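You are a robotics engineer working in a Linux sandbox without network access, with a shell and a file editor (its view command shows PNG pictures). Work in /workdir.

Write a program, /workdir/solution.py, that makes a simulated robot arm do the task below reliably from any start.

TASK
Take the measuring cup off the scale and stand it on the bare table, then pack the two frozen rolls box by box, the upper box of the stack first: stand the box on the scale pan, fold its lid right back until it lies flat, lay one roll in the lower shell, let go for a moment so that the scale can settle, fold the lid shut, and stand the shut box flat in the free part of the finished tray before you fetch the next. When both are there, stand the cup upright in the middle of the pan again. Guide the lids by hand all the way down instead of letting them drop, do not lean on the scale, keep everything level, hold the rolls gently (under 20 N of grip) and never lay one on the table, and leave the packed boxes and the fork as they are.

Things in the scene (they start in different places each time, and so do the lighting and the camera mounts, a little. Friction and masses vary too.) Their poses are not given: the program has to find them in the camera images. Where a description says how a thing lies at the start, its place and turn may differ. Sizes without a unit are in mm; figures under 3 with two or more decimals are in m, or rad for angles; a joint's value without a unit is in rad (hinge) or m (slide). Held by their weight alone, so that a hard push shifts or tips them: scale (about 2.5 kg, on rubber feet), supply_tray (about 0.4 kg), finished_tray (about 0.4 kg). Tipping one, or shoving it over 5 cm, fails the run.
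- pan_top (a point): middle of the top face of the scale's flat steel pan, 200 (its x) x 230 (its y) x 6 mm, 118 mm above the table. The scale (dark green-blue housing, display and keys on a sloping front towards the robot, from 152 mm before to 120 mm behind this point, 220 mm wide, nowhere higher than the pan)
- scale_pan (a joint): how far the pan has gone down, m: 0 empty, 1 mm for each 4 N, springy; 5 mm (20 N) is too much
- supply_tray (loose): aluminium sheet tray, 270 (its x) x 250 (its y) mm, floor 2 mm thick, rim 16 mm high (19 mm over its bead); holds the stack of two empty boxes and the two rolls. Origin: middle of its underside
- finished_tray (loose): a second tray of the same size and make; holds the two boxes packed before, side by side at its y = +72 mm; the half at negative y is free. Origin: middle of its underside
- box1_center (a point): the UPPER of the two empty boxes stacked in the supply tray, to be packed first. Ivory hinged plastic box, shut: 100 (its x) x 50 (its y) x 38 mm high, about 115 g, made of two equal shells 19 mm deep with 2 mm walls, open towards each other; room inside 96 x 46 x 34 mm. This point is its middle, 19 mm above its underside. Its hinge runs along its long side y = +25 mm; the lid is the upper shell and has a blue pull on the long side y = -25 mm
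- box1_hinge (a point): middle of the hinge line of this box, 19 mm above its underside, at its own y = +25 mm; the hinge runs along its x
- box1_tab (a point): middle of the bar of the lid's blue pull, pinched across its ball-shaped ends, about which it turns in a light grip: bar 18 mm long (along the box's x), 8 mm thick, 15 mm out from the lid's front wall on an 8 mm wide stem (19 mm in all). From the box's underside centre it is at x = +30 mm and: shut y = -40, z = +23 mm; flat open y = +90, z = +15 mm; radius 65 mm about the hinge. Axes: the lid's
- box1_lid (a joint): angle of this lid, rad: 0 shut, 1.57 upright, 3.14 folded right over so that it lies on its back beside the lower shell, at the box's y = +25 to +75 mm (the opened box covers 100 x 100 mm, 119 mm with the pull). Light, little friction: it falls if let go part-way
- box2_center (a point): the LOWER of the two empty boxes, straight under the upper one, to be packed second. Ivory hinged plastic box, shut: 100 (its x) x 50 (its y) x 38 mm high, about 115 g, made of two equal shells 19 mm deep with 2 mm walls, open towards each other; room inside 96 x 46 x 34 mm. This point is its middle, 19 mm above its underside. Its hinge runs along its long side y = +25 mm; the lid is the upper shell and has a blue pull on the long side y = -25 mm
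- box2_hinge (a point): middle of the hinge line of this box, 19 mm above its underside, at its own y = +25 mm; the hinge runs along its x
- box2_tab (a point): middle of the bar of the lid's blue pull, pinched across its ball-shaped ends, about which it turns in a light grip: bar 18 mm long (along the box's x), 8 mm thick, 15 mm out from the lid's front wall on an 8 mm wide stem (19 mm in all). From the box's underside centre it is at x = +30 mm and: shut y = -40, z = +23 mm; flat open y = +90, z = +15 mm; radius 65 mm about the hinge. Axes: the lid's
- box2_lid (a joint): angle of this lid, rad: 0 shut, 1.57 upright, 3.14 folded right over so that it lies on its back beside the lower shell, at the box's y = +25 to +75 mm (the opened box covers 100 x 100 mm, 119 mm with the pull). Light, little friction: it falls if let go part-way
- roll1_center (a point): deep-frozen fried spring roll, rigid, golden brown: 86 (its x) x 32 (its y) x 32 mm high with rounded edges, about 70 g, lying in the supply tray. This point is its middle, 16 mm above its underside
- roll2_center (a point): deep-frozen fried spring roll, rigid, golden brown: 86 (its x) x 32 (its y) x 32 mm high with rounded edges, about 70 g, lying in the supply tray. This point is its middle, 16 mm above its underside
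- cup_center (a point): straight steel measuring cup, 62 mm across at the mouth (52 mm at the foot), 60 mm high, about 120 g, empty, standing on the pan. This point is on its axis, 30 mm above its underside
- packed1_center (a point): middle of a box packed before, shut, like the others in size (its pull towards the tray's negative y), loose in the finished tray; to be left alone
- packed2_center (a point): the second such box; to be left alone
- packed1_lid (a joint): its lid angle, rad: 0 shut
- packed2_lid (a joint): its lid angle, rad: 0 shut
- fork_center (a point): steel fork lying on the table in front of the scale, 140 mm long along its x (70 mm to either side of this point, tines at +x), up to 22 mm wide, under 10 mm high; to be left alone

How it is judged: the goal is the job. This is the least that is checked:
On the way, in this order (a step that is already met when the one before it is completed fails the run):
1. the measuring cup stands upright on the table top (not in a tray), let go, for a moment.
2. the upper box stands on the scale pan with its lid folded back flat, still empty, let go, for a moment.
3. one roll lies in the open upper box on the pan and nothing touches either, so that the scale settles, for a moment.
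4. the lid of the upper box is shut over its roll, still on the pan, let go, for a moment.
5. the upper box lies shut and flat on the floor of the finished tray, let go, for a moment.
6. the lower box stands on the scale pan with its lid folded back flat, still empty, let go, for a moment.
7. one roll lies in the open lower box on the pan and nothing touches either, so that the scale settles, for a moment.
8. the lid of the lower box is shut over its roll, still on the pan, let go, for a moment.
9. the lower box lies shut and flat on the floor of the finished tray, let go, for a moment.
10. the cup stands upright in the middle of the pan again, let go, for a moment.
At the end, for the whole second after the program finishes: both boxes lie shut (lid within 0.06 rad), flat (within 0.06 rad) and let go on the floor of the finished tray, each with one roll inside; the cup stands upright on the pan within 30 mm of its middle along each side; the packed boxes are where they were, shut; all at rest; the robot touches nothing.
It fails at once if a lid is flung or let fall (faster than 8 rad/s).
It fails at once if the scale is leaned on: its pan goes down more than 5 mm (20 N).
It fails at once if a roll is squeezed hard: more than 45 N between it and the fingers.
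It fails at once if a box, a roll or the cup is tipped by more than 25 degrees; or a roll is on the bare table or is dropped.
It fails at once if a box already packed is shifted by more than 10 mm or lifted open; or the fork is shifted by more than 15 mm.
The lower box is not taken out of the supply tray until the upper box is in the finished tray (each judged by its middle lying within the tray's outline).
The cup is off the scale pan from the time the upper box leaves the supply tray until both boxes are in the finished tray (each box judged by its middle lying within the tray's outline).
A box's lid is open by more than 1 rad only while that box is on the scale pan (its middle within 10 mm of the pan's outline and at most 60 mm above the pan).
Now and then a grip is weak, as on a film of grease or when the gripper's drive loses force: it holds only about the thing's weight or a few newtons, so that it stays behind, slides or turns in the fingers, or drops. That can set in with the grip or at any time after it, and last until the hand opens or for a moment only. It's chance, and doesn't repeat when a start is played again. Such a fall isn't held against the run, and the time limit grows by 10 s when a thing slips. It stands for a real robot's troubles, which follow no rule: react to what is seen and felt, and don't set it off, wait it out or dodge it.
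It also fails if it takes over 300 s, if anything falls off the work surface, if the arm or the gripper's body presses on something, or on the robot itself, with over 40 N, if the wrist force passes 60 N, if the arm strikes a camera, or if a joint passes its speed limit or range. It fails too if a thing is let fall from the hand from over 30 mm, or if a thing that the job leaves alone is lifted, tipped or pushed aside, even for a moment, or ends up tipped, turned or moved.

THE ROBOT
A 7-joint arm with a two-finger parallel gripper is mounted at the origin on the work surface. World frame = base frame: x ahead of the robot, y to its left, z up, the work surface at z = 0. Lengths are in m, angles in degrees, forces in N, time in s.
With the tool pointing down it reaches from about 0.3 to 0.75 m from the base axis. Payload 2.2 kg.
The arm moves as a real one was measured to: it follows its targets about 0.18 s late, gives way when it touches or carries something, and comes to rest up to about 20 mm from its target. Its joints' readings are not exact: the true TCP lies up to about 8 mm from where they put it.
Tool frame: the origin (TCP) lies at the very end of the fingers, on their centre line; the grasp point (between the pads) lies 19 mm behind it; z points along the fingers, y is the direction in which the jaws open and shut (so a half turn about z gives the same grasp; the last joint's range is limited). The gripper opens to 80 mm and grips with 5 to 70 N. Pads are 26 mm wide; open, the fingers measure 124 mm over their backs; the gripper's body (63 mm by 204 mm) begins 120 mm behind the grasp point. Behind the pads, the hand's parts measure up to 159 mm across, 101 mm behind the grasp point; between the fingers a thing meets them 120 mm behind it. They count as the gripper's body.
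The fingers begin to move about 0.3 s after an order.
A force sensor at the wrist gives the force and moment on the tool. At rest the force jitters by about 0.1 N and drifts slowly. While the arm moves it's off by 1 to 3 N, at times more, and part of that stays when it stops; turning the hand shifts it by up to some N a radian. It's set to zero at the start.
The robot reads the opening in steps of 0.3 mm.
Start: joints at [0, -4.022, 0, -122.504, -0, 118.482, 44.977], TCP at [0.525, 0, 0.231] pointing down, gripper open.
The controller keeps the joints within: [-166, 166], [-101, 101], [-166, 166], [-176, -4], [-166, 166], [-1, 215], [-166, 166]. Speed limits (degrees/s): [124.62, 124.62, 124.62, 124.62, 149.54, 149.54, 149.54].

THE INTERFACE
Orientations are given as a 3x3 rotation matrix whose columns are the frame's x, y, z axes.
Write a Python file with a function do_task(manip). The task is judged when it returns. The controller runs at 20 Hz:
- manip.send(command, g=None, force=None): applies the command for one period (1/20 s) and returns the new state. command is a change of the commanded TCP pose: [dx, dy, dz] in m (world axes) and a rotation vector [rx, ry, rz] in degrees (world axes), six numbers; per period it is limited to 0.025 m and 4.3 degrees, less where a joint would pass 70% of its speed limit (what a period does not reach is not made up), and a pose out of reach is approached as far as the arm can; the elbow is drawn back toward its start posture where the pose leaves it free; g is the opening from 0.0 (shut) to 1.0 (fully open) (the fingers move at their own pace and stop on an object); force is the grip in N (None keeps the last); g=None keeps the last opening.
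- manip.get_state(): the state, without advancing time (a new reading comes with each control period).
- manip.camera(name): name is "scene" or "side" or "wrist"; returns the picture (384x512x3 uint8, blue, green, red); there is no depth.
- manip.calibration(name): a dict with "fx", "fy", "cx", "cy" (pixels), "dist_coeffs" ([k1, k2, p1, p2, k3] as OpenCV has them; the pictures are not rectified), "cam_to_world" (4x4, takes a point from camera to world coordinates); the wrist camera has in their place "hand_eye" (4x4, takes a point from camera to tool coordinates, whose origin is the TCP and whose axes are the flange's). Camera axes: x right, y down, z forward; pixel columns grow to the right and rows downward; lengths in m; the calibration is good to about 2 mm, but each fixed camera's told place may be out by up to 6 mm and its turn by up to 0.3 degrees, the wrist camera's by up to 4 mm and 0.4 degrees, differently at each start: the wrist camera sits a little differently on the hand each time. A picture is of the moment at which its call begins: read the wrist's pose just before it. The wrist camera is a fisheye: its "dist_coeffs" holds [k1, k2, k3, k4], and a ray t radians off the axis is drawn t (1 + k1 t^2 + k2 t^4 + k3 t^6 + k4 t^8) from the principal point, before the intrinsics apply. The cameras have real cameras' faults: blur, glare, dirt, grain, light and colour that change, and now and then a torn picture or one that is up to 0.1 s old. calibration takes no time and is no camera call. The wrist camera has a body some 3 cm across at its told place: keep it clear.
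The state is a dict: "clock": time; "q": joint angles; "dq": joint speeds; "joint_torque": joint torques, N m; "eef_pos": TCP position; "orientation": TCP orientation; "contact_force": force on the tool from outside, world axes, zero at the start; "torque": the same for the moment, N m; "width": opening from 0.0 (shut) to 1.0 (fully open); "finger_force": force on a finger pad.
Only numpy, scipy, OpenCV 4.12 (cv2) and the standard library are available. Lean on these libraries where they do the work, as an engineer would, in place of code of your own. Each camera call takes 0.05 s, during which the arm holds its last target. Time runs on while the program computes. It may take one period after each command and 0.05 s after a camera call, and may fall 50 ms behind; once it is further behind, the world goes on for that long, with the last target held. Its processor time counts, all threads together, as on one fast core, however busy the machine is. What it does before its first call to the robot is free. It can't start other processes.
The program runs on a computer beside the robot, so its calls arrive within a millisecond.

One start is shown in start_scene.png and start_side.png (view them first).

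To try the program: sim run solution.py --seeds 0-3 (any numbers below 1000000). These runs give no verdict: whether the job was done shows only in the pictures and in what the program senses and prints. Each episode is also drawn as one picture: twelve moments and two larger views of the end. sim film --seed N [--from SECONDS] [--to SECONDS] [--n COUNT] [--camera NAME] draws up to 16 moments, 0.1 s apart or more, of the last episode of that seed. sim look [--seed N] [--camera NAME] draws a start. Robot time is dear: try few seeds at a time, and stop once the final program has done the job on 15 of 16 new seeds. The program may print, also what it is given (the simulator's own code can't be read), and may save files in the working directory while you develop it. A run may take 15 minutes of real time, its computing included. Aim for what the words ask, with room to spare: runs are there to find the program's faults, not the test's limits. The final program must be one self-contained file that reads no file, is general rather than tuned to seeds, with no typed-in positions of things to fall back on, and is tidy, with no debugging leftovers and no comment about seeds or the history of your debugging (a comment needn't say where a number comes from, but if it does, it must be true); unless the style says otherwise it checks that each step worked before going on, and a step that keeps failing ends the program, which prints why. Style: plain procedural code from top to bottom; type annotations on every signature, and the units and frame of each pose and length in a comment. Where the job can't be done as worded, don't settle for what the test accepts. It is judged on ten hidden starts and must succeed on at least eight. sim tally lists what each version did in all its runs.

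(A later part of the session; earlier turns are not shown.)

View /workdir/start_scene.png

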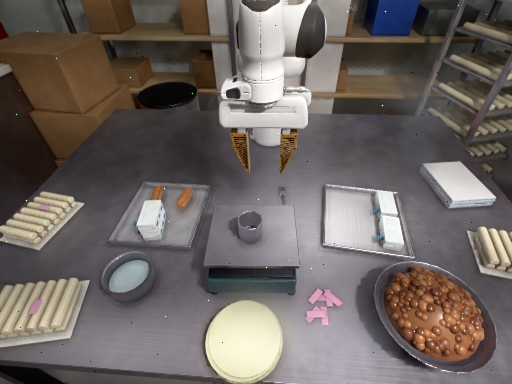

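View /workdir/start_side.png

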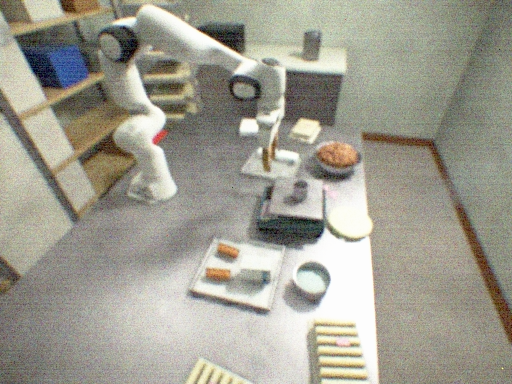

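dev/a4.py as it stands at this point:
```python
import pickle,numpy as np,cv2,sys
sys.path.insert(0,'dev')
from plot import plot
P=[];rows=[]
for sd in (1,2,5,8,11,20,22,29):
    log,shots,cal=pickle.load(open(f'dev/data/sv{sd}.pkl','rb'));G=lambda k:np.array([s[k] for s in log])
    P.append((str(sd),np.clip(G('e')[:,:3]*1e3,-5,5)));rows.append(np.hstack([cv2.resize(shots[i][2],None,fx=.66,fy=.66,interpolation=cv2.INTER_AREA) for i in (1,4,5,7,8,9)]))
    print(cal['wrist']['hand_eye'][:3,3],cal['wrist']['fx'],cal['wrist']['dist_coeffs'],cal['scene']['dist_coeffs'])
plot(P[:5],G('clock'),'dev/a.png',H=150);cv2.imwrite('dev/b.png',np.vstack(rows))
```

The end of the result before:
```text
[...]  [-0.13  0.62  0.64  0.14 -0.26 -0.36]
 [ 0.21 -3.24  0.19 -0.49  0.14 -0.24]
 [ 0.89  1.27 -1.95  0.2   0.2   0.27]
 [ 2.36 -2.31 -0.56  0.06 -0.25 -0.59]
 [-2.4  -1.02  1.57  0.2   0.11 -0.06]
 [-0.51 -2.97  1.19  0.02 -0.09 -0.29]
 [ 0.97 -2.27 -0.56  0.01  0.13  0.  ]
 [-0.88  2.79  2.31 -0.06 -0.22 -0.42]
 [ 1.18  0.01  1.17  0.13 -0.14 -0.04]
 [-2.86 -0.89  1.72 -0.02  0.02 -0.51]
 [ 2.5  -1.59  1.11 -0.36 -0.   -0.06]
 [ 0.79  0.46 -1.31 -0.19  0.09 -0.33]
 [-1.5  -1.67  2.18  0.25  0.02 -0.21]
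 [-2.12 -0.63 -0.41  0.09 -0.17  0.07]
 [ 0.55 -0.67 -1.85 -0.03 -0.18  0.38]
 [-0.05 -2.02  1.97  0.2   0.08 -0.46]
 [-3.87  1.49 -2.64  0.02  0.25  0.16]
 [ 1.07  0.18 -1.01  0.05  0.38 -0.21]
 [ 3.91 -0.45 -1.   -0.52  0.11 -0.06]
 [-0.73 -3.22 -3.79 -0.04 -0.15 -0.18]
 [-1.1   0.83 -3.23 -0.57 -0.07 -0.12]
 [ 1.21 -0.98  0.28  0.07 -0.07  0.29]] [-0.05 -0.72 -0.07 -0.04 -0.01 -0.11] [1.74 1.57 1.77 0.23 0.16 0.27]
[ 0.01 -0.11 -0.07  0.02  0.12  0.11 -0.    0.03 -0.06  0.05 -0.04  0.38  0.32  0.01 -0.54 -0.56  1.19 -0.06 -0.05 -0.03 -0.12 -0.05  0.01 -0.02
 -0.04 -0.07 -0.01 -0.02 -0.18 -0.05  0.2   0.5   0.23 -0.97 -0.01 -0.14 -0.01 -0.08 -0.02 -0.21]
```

```bash
cd /workdir; cat > dev/part_head.py <<'E'
"""Pack two frozen rolls into hinged boxes on a scale, with a 7-joint arm and its cameras.

Conventions, unless a comment says otherwise: lengths in m, angles in rad, forces in N, time in s.
"World" is the robot's base frame as the joint readings report it.
A *place* is [x, y, z, yaw] in the world: the middle of a thing's underside and its turn about z.
A *pose* is a 4x4 matrix from a frame to the world; the hand's pose is that of the TCP.
An *outline* has one row per short straight edge of a thing, in the thing's own frame:
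    [start xyz, end xyz, facing xyz, tone]. The edge shows only to a camera on its `facing` side
    (zero: always). `tone` is the colour to the left of the edge, seen from above.
"""
from types import SimpleNamespace
from typing import Any, Callable, NoReturn, Sequence

import cv2
import numpy as np
from scipy.ndimage import gaussian_filter1d, uniform_filter1d
from scipy.spatial.transform import Rotation

Array = np.ndarray
Record = SimpleNamespace
cv2.setNumThreads(1)

# Sizes of the things, m.
PAN_HEIGHT = 0.118
PAN_HALF = (0.100, 0.115)
TRAY_HALF = (0.135, 0.125)
TRAY_FLOOR = 0.002
TRAY_RIM = 0.018
BOX_HEIGHT = 0.038
BOX_WIDTH = 0.050
BOX_FLOOR = 0.002
HINGE = np.array([0.030, 0.025, 0.019])     # box frame: the hinge line, level with the pull
PULL_ARM = np.array([0.0, -0.065, 0.004])   # box frame: from HINGE to the pull's bar, lid shut
PULL_LENGTH = 0.018
ROLL_WIDTH = 0.032
CUP_HEIGHT = 0.060
CUP_WIDTH = 0.062
FULL_OPENING = 0.080

E
cat > dev/part_vision.py <<'E'

# ---------------------------------------------------------------- geometry

def pose_of(place: Sequence[float]) -> Array:
    """Pose of a level frame at `place` ([x, y, z] m, yaw rad, world)."""
    c, s = np.cos(place[3]), np.sin(place[3])
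    return np.array([[c, -s, 0, place[0]], [s, c, 0, place[1]], [0, 0, 1, place[2]], [0, 0, 0, 1.0]])


def apply(pose: Array, points: Any) -> Array:
    """Points (m) taken through a 4x4 transform."""
    return np.asarray(points, float) @ pose[:3, :3].T + pose[:3, 3]


def beside(place: Array, x: float = 0.0, y: float = 0.0, z: float = 0.0, turn: float = 0.0) -> Array:
    """The world place that lies at x, y, z (m) and `turn` (rad) in the frame of `place`."""
    return np.r_[apply(pose_of(place), [x, y, z]), place[3] + turn]


def within(place: Array, point: Array) -> Array:
    """World `point` (m) in the frame of `place`."""
    return apply(np.linalg.inv(pose_of(place)), np.asarray(point)[..., :3])


def outside(place: Array, half: Sequence[float], point: Array) -> Array:
    """How far (m) world `point` is outside the rectangle of half sizes `half` (m) at `place`."""
    return (np.abs(within(place, point)[..., :2]) - half).max(axis=-1)


def wrap(angle: float, period: float = 2 * np.pi) -> float:
    """`angle` (rad) brought to within half a `period` of zero."""
    return (angle + period / 2) % period - period / 2


# ---------------------------------------------------------------- outlines

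ANY, BLUE, BROWN = 0, 1, -1


def edge(a: Sequence[float], b: Sequence[float], pieces: int = 1,
         facing: Sequence[float] = (0, 0, 0), tone: int = ANY) -> Array:
    """Outline rows for the edge from a to b (mm, the thing's frame), cut into `pieces`."""
    points = np.linspace(a, b, pieces + 1) / 1000
    return np.c_[points[:-1], points[1:], np.tile([*facing, tone], (pieces, 1))]


def rectangle(x: float, y0: float, y1: float, z: float, piece: float, facing: int = 0) -> Array:
    """Outline of [-x, x] by [y0, y1] at height z, in pieces of about `piece` (all mm).

    `facing` is 1 for edges on outer walls, -1 on inner walls and 0 for those always in sight."""
    corners = np.array([[x, y0, z], [x, y1, z], [-x, y1, z], [-x, y0, z], [x, y0, z]], float)
    rows = []
    for a, b in zip(corners, corners[1:]):
        length = np.linalg.norm(b - a)
        outward = np.cross(b - a, [0, 0, 1]) / length
        rows.append(edge(a, b, max(1, round(length / piece)), facing * outward))
    return np.vstack(rows)


def circle(radius: float, z: float, pieces: int) -> Array:
    """Outline of a level circle (mm)."""
    angles = np.linspace(0, 2 * np.pi, pieces + 1)
    points = np.c_[radius * np.cos(angles), radius * np.sin(angles), np.full(pieces + 1, z)]
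    return np.vstack([edge(a, b) for a, b in zip(points, points[1:])])


def pull_outline(y: float, z: float) -> Array:
    """Outline of the blue pull with its bar at y, z (mm, box frame)."""
    out = np.sign(y)
    sides = [((-4, -12), (-4, -5)), ((-9, -2.5), (-9, 2.5)), ((-6, 4), (0, 4)),
             ((0, 4), (6, 4)), ((9, 2.5), (9, -2.5)), ((4, -5), (4, -12))]
    rows = [edge(*[(30 + u, y + out * v, z) for u, v in side[::-int(out)]], tone=BLUE) for side in sides]
    return np.vstack(rows + rows)


PAN = rectangle(100, -115, 115, 0, 20)
TRAY = rectangle(134, -124, 124, 1000 * TRAY_RIM, 20)
CUP = circle(30.5, 60, 28)
SHUT_BOX = np.vstack([rectangle(50, -25, 25, 38, 12), rectangle(50, -25, 25, 0, 25, 1), pull_outline(-40, 23)])
OPEN_BOX = np.vstack([rectangle(50, -25, 75, 19, 14), rectangle(48, -23, 23, 19, 14),
                      rectangle(48, 27, 73, 19, 14), rectangle(50, -25, 75, 0, 25, 1),
                      rectangle(48, -23, 23, 2, 25, -1), rectangle(48, 27, 73, 2, 25, -1),
                      pull_outline(90, 15)])
ROLL = np.vstack([edge((43 * s, -8 * s, 16), (43 * s, 8 * s, 16), 3, tone=BROWN) for s in (1, -1)]
                 + [edge((33 * s, 17 * s, 16), (-33 * s, 17 * s, 16), 5, tone=BROWN) for s in (1, -1)])
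# The open fingers as the wrist camera sees them: tip, inner edge and back of each (mm, tool frame).
FINGER_EDGES = [((-8.0, 39.6, -4.5), (8.0, 39.6, -4.5), 5), ((-11.1, 39.6, -80), (-11.1, 39.6, -9), 7),
                ((11.1, 45.8, -5), (11.1, 61.2, -40), 5)]
FINGERS = np.vstack([edge(a, b, n, tone=BROWN) for a, b, n in FINGER_EDGES]
                    + [edge(np.multiply(b, [1, -1, 1]), np.multiply(a, [1, -1, 1]), n, tone=BROWN)
                       for a, b, n in FINGER_EDGES])


# ---------------------------------------------------------------- seeing

def project(view: Record, points: Array) -> Array:
    """Pixel columns and rows (float32) at which `view` draws world `points` (m)."""
    lens = view.lens
    local = (points - view.pose[:3, 3]) @ view.pose[:3, :3]
    radius = np.hypot(local[..., 0], local[..., 1]) + 1e-9
    if "hand_eye" in lens:
        angle = np.arctan2(radius, local[..., 2])
        scale = angle * np.polyval([*lens["dist_coeffs"][3::-1], 1.0], angle * angle) / radius
    else:
        scale = 1 / np.maximum(local[..., 2], 1e-3)
    pixels = local[..., :2] * scale[..., None] * [lens["fx"], lens["fy"]] + [lens["cx"], lens["cy"]]
    return pixels.astype(np.float32)


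def make_view(picture: Array, lens: dict, pose: Array, opening: float | None = None) -> Record:
    """A picture taken from camera `pose` (world), as brightness, blueness and greenness.

    With `opening` (m) given, the fingers are marked as hiding what is behind them."""
    blue, green, red = cv2.split(picture.astype(np.float32))
    grey = (blue + green + red) / 3
    colours = cv2.merge([grey, blue - red, green - (blue + red) / 2]) * (100 / max(float(grey.mean()), 30.0))
    clear = np.zeros(grey.shape, np.uint8)
    clear[2:-2, 2:-2] = 1
    if opening is not None:
        in_tool = Record(lens=lens, pose=lens["hand_eye"])
        corners = np.array([[x, y, z] for x in (-0.015, 0.014) for y, z in
                            [(-0.002, 0), (0.004, 0), (0.028, -0.045), (0.046, -0.085), (0.05, -0.14), (-0.002, -0.14)]])
        for side in (1, -1):
            pixels = project(in_tool, (corners + [0, opening / 2, 0]) * [1, side, 1])
            cv2.fillConvexPoly(clear, cv2.convexHull(pixels.round().astype(np.int32)), 0)
    return Record(colours=colours, clear=clear, lens=lens, pose=pose)


def edge_map(views: Sequence[Record], xs: Array, ys: Array, z: float) -> Array:
    """Edges that the views show in the plane at height z, on the grid xs by ys (m, world).

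    Channels: any edge as a doubled-angle vector (2), the direction in which it gets bluer (2)."""
    grid = np.stack([*np.meshgrid(xs, ys, indexing="ij"), np.full((len(xs), len(ys)), z)], axis=-1)
    total = np.zeros((len(xs), len(ys), 4), np.float32)
    seen = np.zeros((len(xs), len(ys)), np.float32)
    for view in views:
        pixels = project(view, grid)
        flat = cv2.GaussianBlur(cv2.remap(view.colours, pixels, None, cv2.INTER_LINEAR), (0, 0), 0.7)
        clear = cv2.erode(cv2.remap(view.clear, pixels, None, cv2.INTER_NEAREST), np.ones((5, 5), np.uint8))
        gx, gy = cv2.Sobel(flat, -1, 0, 1, scale=1 / 8), cv2.Sobel(flat, -1, 1, 0, scale=1 / 8)
        xx, yy, xy = (gx * gx).sum(axis=2), (gy * gy).sum(axis=2), (gx * gy).sum(axis=2)
        any_gain = clear / (xx + yy + 2.0 ** 2)
        tone_gain = clear / (np.hypot(gx[..., 1], gy[..., 1]) + 3.0)
        total += cv2.merge([(xx - yy) * any_gain, 2 * xy * any_gain, gx[..., 1] * tone_gain, gy[..., 1] * tone_gain])
        seen += clear
    return cv2.GaussianBlur(total / np.maximum(seen, max(1, len(views) / 2))[..., None], (0, 0), 0.7)


def search(views: Sequence[Record], outline: Array, near: Array, reach: Sequence[float], cell: float,
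           allowed: Callable[[Array], Array] | None = None) -> tuple[Array, float]:
    """The place that suits `outline` best, and its score (up to 1), at the height of place `near`.

    Tries everything within `reach` (x m, y m, yaw rad; world) of `near` in steps of `cell` (m),
    or only those world points for which `allowed` holds."""
    rows = outline[~outline[:, 6:9].any(axis=1)]
    middles = (rows[:, :3] + rows[:, 3:6]) / 2
    headings = np.arctan2(rows[:, 4] - rows[:, 1], rows[:, 3] - rows[:, 0]) + np.pi / 2
    radius = np.hypot(middles[:, 0], middles[:, 1]).max()
    rim = int(radius / cell) + 2
    nx, ny = (int(r / cell) for r in reach[:2])
    xs, ys = (near[i] + cell * np.arange(-n - rim, n + rim + 1) for i, n in enumerate((nx, ny)))
    maps = {z: cv2.split(edge_map(views, xs, ys, near[2] + z)) for z in set(middles[:, 2])}
    points = np.stack([*np.meshgrid(xs[rim:-rim], ys[rim:-rim], indexing="ij"),
                       np.full((2 * nx + 1, 2 * ny + 1), near[2])], axis=-1)
    blank = np.zeros(points.shape[:2], np.float32)
    if allowed is not None:
        blank[~allowed(points)] = -np.inf
    best, best_score = np.array(near, float), -np.inf
    for yaw in near[3] + np.linspace(-reach[2], reach[2], 2 * int(reach[2] * radius / cell / 1.5) + 1):
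        score = blank.copy()
        corners = rim + np.round(apply(pose_of([0, 0, 0, yaw]), middles)[:, :2] / cell).astype(int)
        for (i, j), z, normal, tone in zip(corners - rim * 0, middles[:, 2], headings + yaw, rows[:, 9]):
            first, gain, angle = (2, tone, normal) if tone else (0, 1.0, 2 * normal)
            for channel, weight in ((first, np.cos(angle)), (first + 1, np.sin(angle))):
                score += float(gain * weight) * maps[z][channel][i:i + 2 * nx + 1, j:j + 2 * ny + 1]
        peak = np.unravel_index(score.argmax(), score.shape)
        if score[peak] / len(rows) > best_score:
            best, best_score = np.r_[points[peak], yaw], float(score[peak]) / len(rows)
    return best, best_score


PROFILE = np.arange(-56, 57) / 4     # pixel offsets across an edge at which its strength is read
TRIALS = np.stack(np.meshgrid(*[np.linspace(-1, 1, 7)] * 4), axis=-1).reshape(-1, 4).astype(np.float32)


def edge_profiles(view: Record, outline: Array, place: Array) -> tuple[Array, Array]:
    """For each edge in sight with `outline` at `place` (world): its strength at each PROFILE
    offset, and the pixels by which it shifts per m or rad of each of the place's four numbers."""
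    pose = pose_of(place)
    a, b = apply(pose, outline[:, :3]), apply(pose, outline[:, 3:6])
    along = project(view, a[:, None] + (b - a)[:, None] * np.linspace(0.06, 0.94, 8)[:, None])
    tangent = along[:, -1] - along[:, 0]
    normal = tangent[:, ::-1] * [1, -1] / (np.linalg.norm(tangent, axis=1, keepdims=True) + 1e-9)
    middle = (a + b) / 2
    ray = view.pose[:3, 3] - middle
    shown = (outline[:, 6:9] @ pose[:3, :3].T * ray).sum(axis=1) > 0.1 * np.linalg.norm(ray, axis=1)
    shown |= ~outline[:, 6:9].any(axis=1)
    pixels = (along[:, :, None] + normal[:, None, None] * PROFILE[:, None]).astype(np.float32)
    flat, shape = pixels.reshape(-1, len(PROFILE), 2), pixels.shape[:3]
    clear = cv2.remap(view.clear, flat, None, cv2.INTER_NEAREST).reshape(shape).min(axis=1)
    shown &= clear[:, np.abs(PROFILE) <= 4].all(axis=1)
    colours = cv2.remap(view.colours, flat, None, cv2.INTER_LINEAR, borderMode=cv2.BORDER_REPLICATE)
    slope = 4 * gaussian_filter1d(colours.reshape(*shape, 3).mean(axis=1), 2.5, axis=1, order=1)
    tone = outline[:, 9:]
    strength = np.where(tone == ANY, np.linalg.norm(slope, axis=2), np.maximum(slope[..., 1] * tone, 0))
    strength = np.log1p(strength * clear / 1.5)
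    strength -= uniform_filter1d(strength, 49, axis=1)
    moves = [*np.eye(3), np.cross([0, 0, 1], middle - place[:3])]
    here = project(view, middle)
    shift = [((project(view, middle + 1e-3 * move) - here) * normal).sum(axis=1) / 1e-3 for move in moves]
    return strength[shown], np.transpose(shift)[shown]


def fit(views: Sequence[Record], outline: Array, start: Array, doubt: Sequence[float]) -> tuple[Array, float]:
    """Refine the world place `start` of `outline`, known to about `doubt` (m, m, m, rad).

    Returns the place and the mean strength of its edges, which is near 0 where nothing is."""
    place, strength = np.array(start, float), 0.0
    for spans in ((3.0, 1.2), (1.0, 0.4, 0.12)):     # pixels
        profiles, shifts = (np.vstack(part) for part in zip(*(edge_profiles(v, outline, place) for v in views)))
        if len(shifts) < len(outline) / 4:
            return place, 0.0
        spread, axes = np.linalg.eigh(shifts.T @ shifts / len(shifts) + np.diag(1 / np.square(doubt)))
        step = np.zeros(4)
        for span in spans:
            steps = step + span * TRIALS @ (axes / np.sqrt(spread)).T
            index = np.clip((steps @ shifts.T - PROFILE[0]) * 4, 0, len(PROFILE) - 1.001)
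            low = index.astype(int) + np.arange(len(shifts)) * len(PROFILE)
            values = profiles.take(low)
            scores = (values + (profiles.take(low + 1) - values) * (index % 1)).mean(axis=1)
            best = np.argmax(scores - 0.02 * np.square((place + steps - start) / doubt).sum(axis=1))
            step, strength = steps[best], float(scores[best])
        place += step
    return place, strength


def calibrate_wrist(pictures: Sequence[Array], lens: dict) -> tuple[dict, float]:
    """`lens` with its hand_eye corrected by where the pictures show the open fingers, and the fit's strength."""
    views = [make_view(picture, lens, lens["hand_eye"]) for picture in pictures]
    place, strength = np.zeros(4), 0.0
    for _ in range(3):
        place, strength = fit(views, FINGERS, place, (0.004, 0.004, 0.004, 0.004))
    return dict(lens, hand_eye=np.linalg.inv(pose_of(place)) @ lens["hand_eye"]), strength
E
cat > dev/viz.py <<'E'
import numpy as np,cv2
def overlay(S,view,pic,items,z=2,crop=None,gain=True):
    im=pic.astype(np.float32); im=np.clip(im*(230/np.percentile(im,99.5)),0,255).astype(np.uint8)
    im=cv2.resize(im,None,fx=z,fy=z,interpolation=cv2.INTER_CUBIC)
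    for o,pl in items:
        T=S.pose_of(pl);m=S.apply(T,(o[:,:3]+o[:,3:6])/2);ray=view.pose[:3,3]-m
        k=((o[:,6:9]@T[:3,:3].T*ray).sum(1)>.1*np.linalg.norm(ray,axis=1))|~o[:,6:9].any(1)
        for u in S.project(view,m[k]):
            if np.abs(u).max()<2000: cv2.circle(im,tuple(((u+.5)*z).astype(int).tolist()),1 if z<3 else 2,(0,0,255),-1)
    if crop is not None:
        c,h=crop;u=(S.project(view,np.array(c[:3]))+.5)*z;im=cv2.getRectSubPix(im,(h,h),(float(np.clip(u[0],0,512*z)),float(np.clip(u[1],0,384*z))))
    return im
def grid(ims,cols,fn):
    ims=list(ims)
    while len(ims)%cols: ims.append(ims[0]*0)
    cv2.imwrite(fn,np.vstack([np.hstack(ims[i:i+cols]) for i in range(0,len(ims),cols)]))
E
cat dev/part_head.py dev/part_vision.py > dev/vis.py
cat > dev/a7.py <<'E'
import pickle,numpy as np,cv2,sys,time
sys.path.insert(0,'dev')
import vis as S
from viz import *
np.set_printoptions(precision=4,suppress=True,linewidth=150)
def tp(s):
    T=np.eye(4);T[:3,:3]=s['orientation'];T[:3,3]=s['eef_pos'];return T
A=[];B=[]
for sd in (1,2,5,8,11,20,22,29):
    log,shots,cal=pickle.load(open(f'dev/data/sv{sd}.pkl','rb'));t0=time.time()
    lens,st=S.calibrate_wrist([shots[i][2] for i in (0,1,4,7)],cal['wrist']);print(sd,'cal',(lens['hand_eye']-cal['wrist']['hand_eye'])[:3,3]*1e3,round(st,2),time.time()-t0)
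    V=[S.make_view(p,lens,tp(s)@lens['hand_eye'],.08) if n=='wrist' else S.make_view(p,cal[n],cal[n]['cam_to_world']) for n,s,p in shots]
    W=[V[i] for i in (0,1,2,4,7)];t0=time.time()
    pan,sc=S.search(W,S.PAN,np.array([.58,0,.118,0]),(.14,.18,.4),.003);p2,st=S.fit([V[i] for i in(0,1,4,7)],S.PAN,pan,(.004,.004,.004,.03));print(' pan',pan,round(sc,2),p2,round(st,2),time.time()-t0);items=[(S.PAN,p2)]
    cup,sc=S.search(W,S.CUP,pan,(.1,.11,0),.002);c2,st=S.fit([V[i] for i in(0,1,4,7)],S.CUP,cup,(.004,.004,.004,1e-4));print(' cup',cup,round(sc,2),c2,round(st,2));items.append((S.CUP,c2))
    res=[]
    for sg,i in ((-1,4),(1,7)):
        t0=time.time();W=[V[1],V[2],V[i]]
        tr,sc=S.search(W,S.TRAY,np.array([.48,.34*sg,0,0]),(.14,.14,.4),.003)
        r,rs=S.search([V[i]],S.ROLL,S.beside(tr,z=.002),(.13,.13,.7),.003);print(' tray',tr,round(sc,2),'roll',round(rs,2),time.time()-t0);items.append((S.TRAY,tr));res.append((rs,i,tr,r))
    rs,i,tr,r=max(res,key=lambda x:x[0]);t0=time.time()
    b,sc=S.search([V[i],V[i+1]],S.SHUT_BOX,S.beside(tr,z=.04),(.11,.11,.7),.002);t1=time.time();b2,st=S.fit(V[i:i+3],S.SHUT_BOX,b,(.003,.003,.004,.04));print(' box',b,round(sc,2),b2,round(st,2),S.within(tr,b),t1-t0,time.time()-t1)
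    for k in range(3):print('     ',*S.fit(V[i+k:i+k+1],S.SHUT_BOX,b2,(.003,.003,.004,.04)))
    r2,st=S.fit(V[i:i+3],S.ROLL,r,(.003,.003,.004,.05));print(' roll',r,r2,round(st,2),S.within(tr,r))
    items+=[(S.SHUT_BOX,b2),(S.ROLL,r2)]
    A.append(overlay(S,V[1],shots[1][2],items,2)[:500]);B+=[overlay(S,V[i+1],shots[i+1][2],items,3,(S.beside(b2,z=.03),480)),overlay(S,V[i+2],shots[i+2][2],items,3,(r2,480))]
grid(A,2,'dev/a.png');grid(B,4,'dev/b.png')
E
OMP_NUM_THREADS=1 python3 dev/a7.py
```

View /workdir/dev/a.png

View /workdir/dev/b.png

```text
1 cal [-3.6104 -2.2247 -0.0601] 0.1 0.1426534652709961
 pan [0.649 0.018 0.118 0.1  ] 0.32 [0.6495 0.0148 0.1145 0.1063] 0.38 0.07324790954589844
 cup [0.647 0.008 0.118 0.1  ] 0.33 [0.6425 0.0076 0.1264 0.1   ] 0.44
 tray [ 0.492 -0.34   0.     0.   ] 0.65 roll 0.8 0.04317331314086914
 tray [0.483 0.316 0.    0.   ] 0.79 roll 0.29 0.045279502868652344
 box [ 0.54   -0.358   0.04   -0.1077] 0.63 [ 0.5409 -0.3594  0.0388 -0.1358] 0.6 [ 0.048 -0.018  0.04 ] 0.03291749954223633 0.026909351348876953
      [ 0.5398 -0.3594  0.0392 -0.1455] 1.3997462195236725
      [ 0.5419 -0.3561  0.0394 -0.1416] 1.2802871769914537
      [ 0.5384 -0.3629  0.04   -0.1206] 0.24623015280940427
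 roll [ 0.408  -0.397   0.002  -0.1167] [ 0.4093 -0.3974  0.003  -0.1301] 0.53 [-0.084 -0.057  0.002]
2 cal [3.1709 0.1367 1.4025] 0.16 0.12265181541442871
 pan [ 0.688 -0.033  0.118 -0.1  ] 0.33 [ 0.6878 -0.0342  0.1198 -0.0958] 0.61 0.0740053653717041
 cup [ 0.664  0.021  0.118 -0.1  ] 0.31 [ 0.6662  0.0136  0.1145 -0.1   ] 0.65
 tray [ 0.51   -0.349   0.     -0.1067] 0.58 roll 0.77 0.044518470764160156
 tray [ 0.489   0.346   0.     -0.0533] 0.67 roll 0.25 0.045107364654541016
 box [ 0.568  -0.351   0.04    0.0549] 0.66 [ 0.569  -0.3493  0.0386  0.0821] 0.6 [0.0579 0.0042 0.04  ] 0.030470609664916992 0.025732994079589844
      [ 0.5669 -0.3532  0.0386  0.0694] 1.4578355608399187
      [ 0.5692 -0.3491  0.0372  0.0821] 1.4077662125118775
      [ 0.569  -0.3493  0.0386  0.0821] 0.0
 roll [ 0.435 -0.388  0.002 -0.34 ] [ 0.4355 -0.3878 -0.0003 -0.3067] 0.48 [-0.0704 -0.0468  0.002 ]
5 cal [-2.8065 -0.9407  0.9899] 0.09 0.11687684059143066
 pan [ 0.625   0.102   0.118  -0.0667] 0.3 [ 0.6241  0.1046  0.1155 -0.0409] 0.55 0.07445621490478516
 cup [ 0.581   0.052   0.118  -0.0667] 0.43 [ 0.5801  0.0524  0.1202 -0.0667] 0.47
 tray [ 0.453  -0.259   0.     -0.0533] 0.68 roll 0.2 0.04709362983703613
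 tray [ 0.45   0.379  0.    -0.08 ] 0.69 roll 0.81 0.04668736457824707
 box [ 0.524   0.407   0.04   -0.1338] 0.69 [ 0.5257  0.4064  0.0427 -0.1578] 0.51 [0.0715 0.0338 0.04  ] 0.031873464584350586 0.027996540069580078
      [ 0.5263  0.4066  0.0381 -0.1451] 1.1810335944652333
      [ 0.5236  0.4117  0.0347 -0.1386] 1.182266096484895
      [ 0.5208  0.4125  0.0415 -0.1642] 1.0997340918020888
 roll [ 0.396  0.451  0.002 -0.08 ] [ 0.3941  0.4502  0.0021 -0.0598] 0.46 [-0.0596  0.0675  0.002 ]
8 cal [1.6045 0.845  3.5459] 0.05 0.11282181739807129
 pan [0.637  0.015  0.118  0.1333] 0.3 [0.6389 0.015  0.1207 0.0776] 0.26 0.07396054267883301
 cup [0.687  0.069  0.118  0.1333] 0.23 [0.6875 0.0693 0.1198 0.1333] 0.08
 tray [ 0.396  -0.391   0.     -0.0533] 0.83 roll 0.2 0.04549860954284668
 tray [ 0.471   0.298   0.     -0.0267] 0.64 roll 0.8 0.04588127136230469
 box [ 0.527   0.316   0.04   -0.1344] 0.6 [ 0.5276  0.3121  0.0421 -0.1038] 0.52 [0.0555 0.0195 0.04  ] 0.031941890716552734 0.026651382446289062
      [ 0.528   0.3124  0.0391 -0.0984] 1.2356430787132568
      [ 0.5263  0.3173  0.0372 -0.0929] 1.3645081504015877
      [ 0.5245  0.3093  0.0388 -0.0839] 0.3569978001005383
 roll [ 0.402  0.346  0.002 -0.26 ] [ 0.4012  0.3497  0.0019 -0.2335] 0.5 [-0.0703  0.0461  0.002 ]
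11 cal [ 3.2643  1.3918 -0.4954] 0.03 0.11246347427368164
 pan [ 0.526 -0.129  0.118 -0.1  ] 0.6 [ 0.5268 -0.132   0.1156 -0.1107] 0.61 0.08349347114562988
 cup [ 0.492 -0.153  0.118 -0.1  ] 0.54 [ 0.4909 -0.1542  0.1139 -0.1   ] 0.46
 tray [ 0.393 -0.415  0.     0.   ] 0.77 roll 0.21 0.04373788833618164
 tray [ 0.504  0.424  0.    -0.08 ] 0.57 roll 0.78 0.04326677322387695
 box [0.564  0.394  0.04   0.0277] 0.55 [0.5638 0.3924 0.0397 0.0167] 0.45 [ 0.0622 -0.0251  0.04  ] 0.02987837791442871 0.025512218475341797
      [0.5649 0.3921 0.0396 0.0167] 0.9859412270371916
      [0.5633 0.3905 0.0384 0.0274] 0.31616237211381387
      [0.5638 0.3924 0.0397 0.0167] 0.0
 roll [ 0.444   0.475   0.002  -0.1967] [ 0.4434  0.4768  0.0051 -0.1648] 0.48 [-0.0639  0.046   0.002 ]
20 cal [ 2.2912  0.6242 -2.4952] 0.05 0.10903048515319824
 pan [ 0.544  -0.048   0.118   0.0333] 0.56 [ 0.5445 -0.0504  0.1185  0.0155] 0.62 0.08148622512817383
 cup [ 0.56   -0.048   0.118   0.0333] 0.54 [ 0.5597 -0.051   0.1145  0.0333] 0.47
 tray [ 0.474  -0.352   0.     -0.0533] 0.84 roll 0.27 0.045060157775878906
 tray [0.438  0.307  0.     0.1067] 0.73 roll 0.81 0.0438389778137207
 box [0.492  0.283  0.04   0.2682] 0.76 [0.492  0.2813 0.0437 0.2527] 0.63 [ 0.0511 -0.0296  0.04  ] 0.031177282333374023 0.029613256454467773
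      [0.4923 0.2814 0.0438 0.2452] 1.5346561847108535
      [0.4909 0.2846 0.0432 0.2492] 1.2530065222231466
      [0.4922 0.2804 0.0451 0.2282] 0.11634548868074285
 roll [0.363  0.346  0.002  0.2233] [0.3629 0.3496 0.0048 0.2194] 0.62 [-0.0704  0.0468  0.002 ]
22 cal [ 2.0432 -0.8412  0.4207] 0.12 0.11022114753723145
 pan [ 0.682  -0.054   0.118   0.0667] 0.32 [ 0.6837 -0.0538  0.1166  0.0539] 0.34 0.07436180114746094
 cup [ 0.628  -0.114   0.118   0.0667] 0.4 [ 0.6245 -0.1162  0.113   0.0667] 0.17
 tray [ 0.429  -0.433   0.     -0.1067] 0.66 roll 0.22 0.04471707344055176
 tray [0.474 0.415 0.    0.08 ] 0.77 roll 0.82 0.04314398765563965
 box [0.542 0.417 0.04  0.08 ] 0.64 [0.5428 0.414  0.0447 0.0501] 0.46 [ 0.0679 -0.0034  0.04  ] 0.030483007431030273 0.027508974075317383
      [0.5435 0.4142 0.0411 0.0501] 1.0005121447004466
      [0.5407 0.4187 0.0382 0.0584] 0.9944097027938291
      [0.539  0.4152 0.0435 0.0566] 0.4542639086217209
 roll [0.414  0.466  0.002  0.1967] [0.4109 0.4686 0.0045 0.188 ] 0.53 [-0.0557  0.0556  0.002 ]
29 cal [ 1.4559  4.1067 -0.7087] 0.11 0.11802291870117188
 pan [ 0.604   0.048   0.118  -0.0333] 0.34 [ 0.606   0.0441  0.12   -0.0429] 0.56 0.08036041259765625
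 cup [ 0.602  -0.006   0.118  -0.0333] 0.35 [ 0.6044 -0.0043  0.1154 -0.0333] 0.38
 tray [ 0.438 -0.277  0.     0.   ] 0.55 roll 0.8 0.04577040672302246
 tray [0.447  0.355  0.     0.0267] 0.76 roll 0.25 0.04330849647521973
 box [ 0.5    -0.275   0.04    0.1615] 0.65 [ 0.499  -0.2765  0.0377  0.1491] 0.54 [0.062 0.002 0.04 ] 0.03249311447143555 0.030661344528198242
      [ 0.4989 -0.2767  0.0382  0.1411] 1.2183134583002049
      [ 0.4996 -0.2737  0.0397  0.1502] 0.7646229857087097
      [ 0.5005 -0.2761  0.035   0.1243] 0.2852509400020581
 roll [ 0.363  -0.229   0.002   0.1167] [ 0.3644 -0.2278  0.0075  0.1409] 0.73 [-0.075  0.048  0.002]
```

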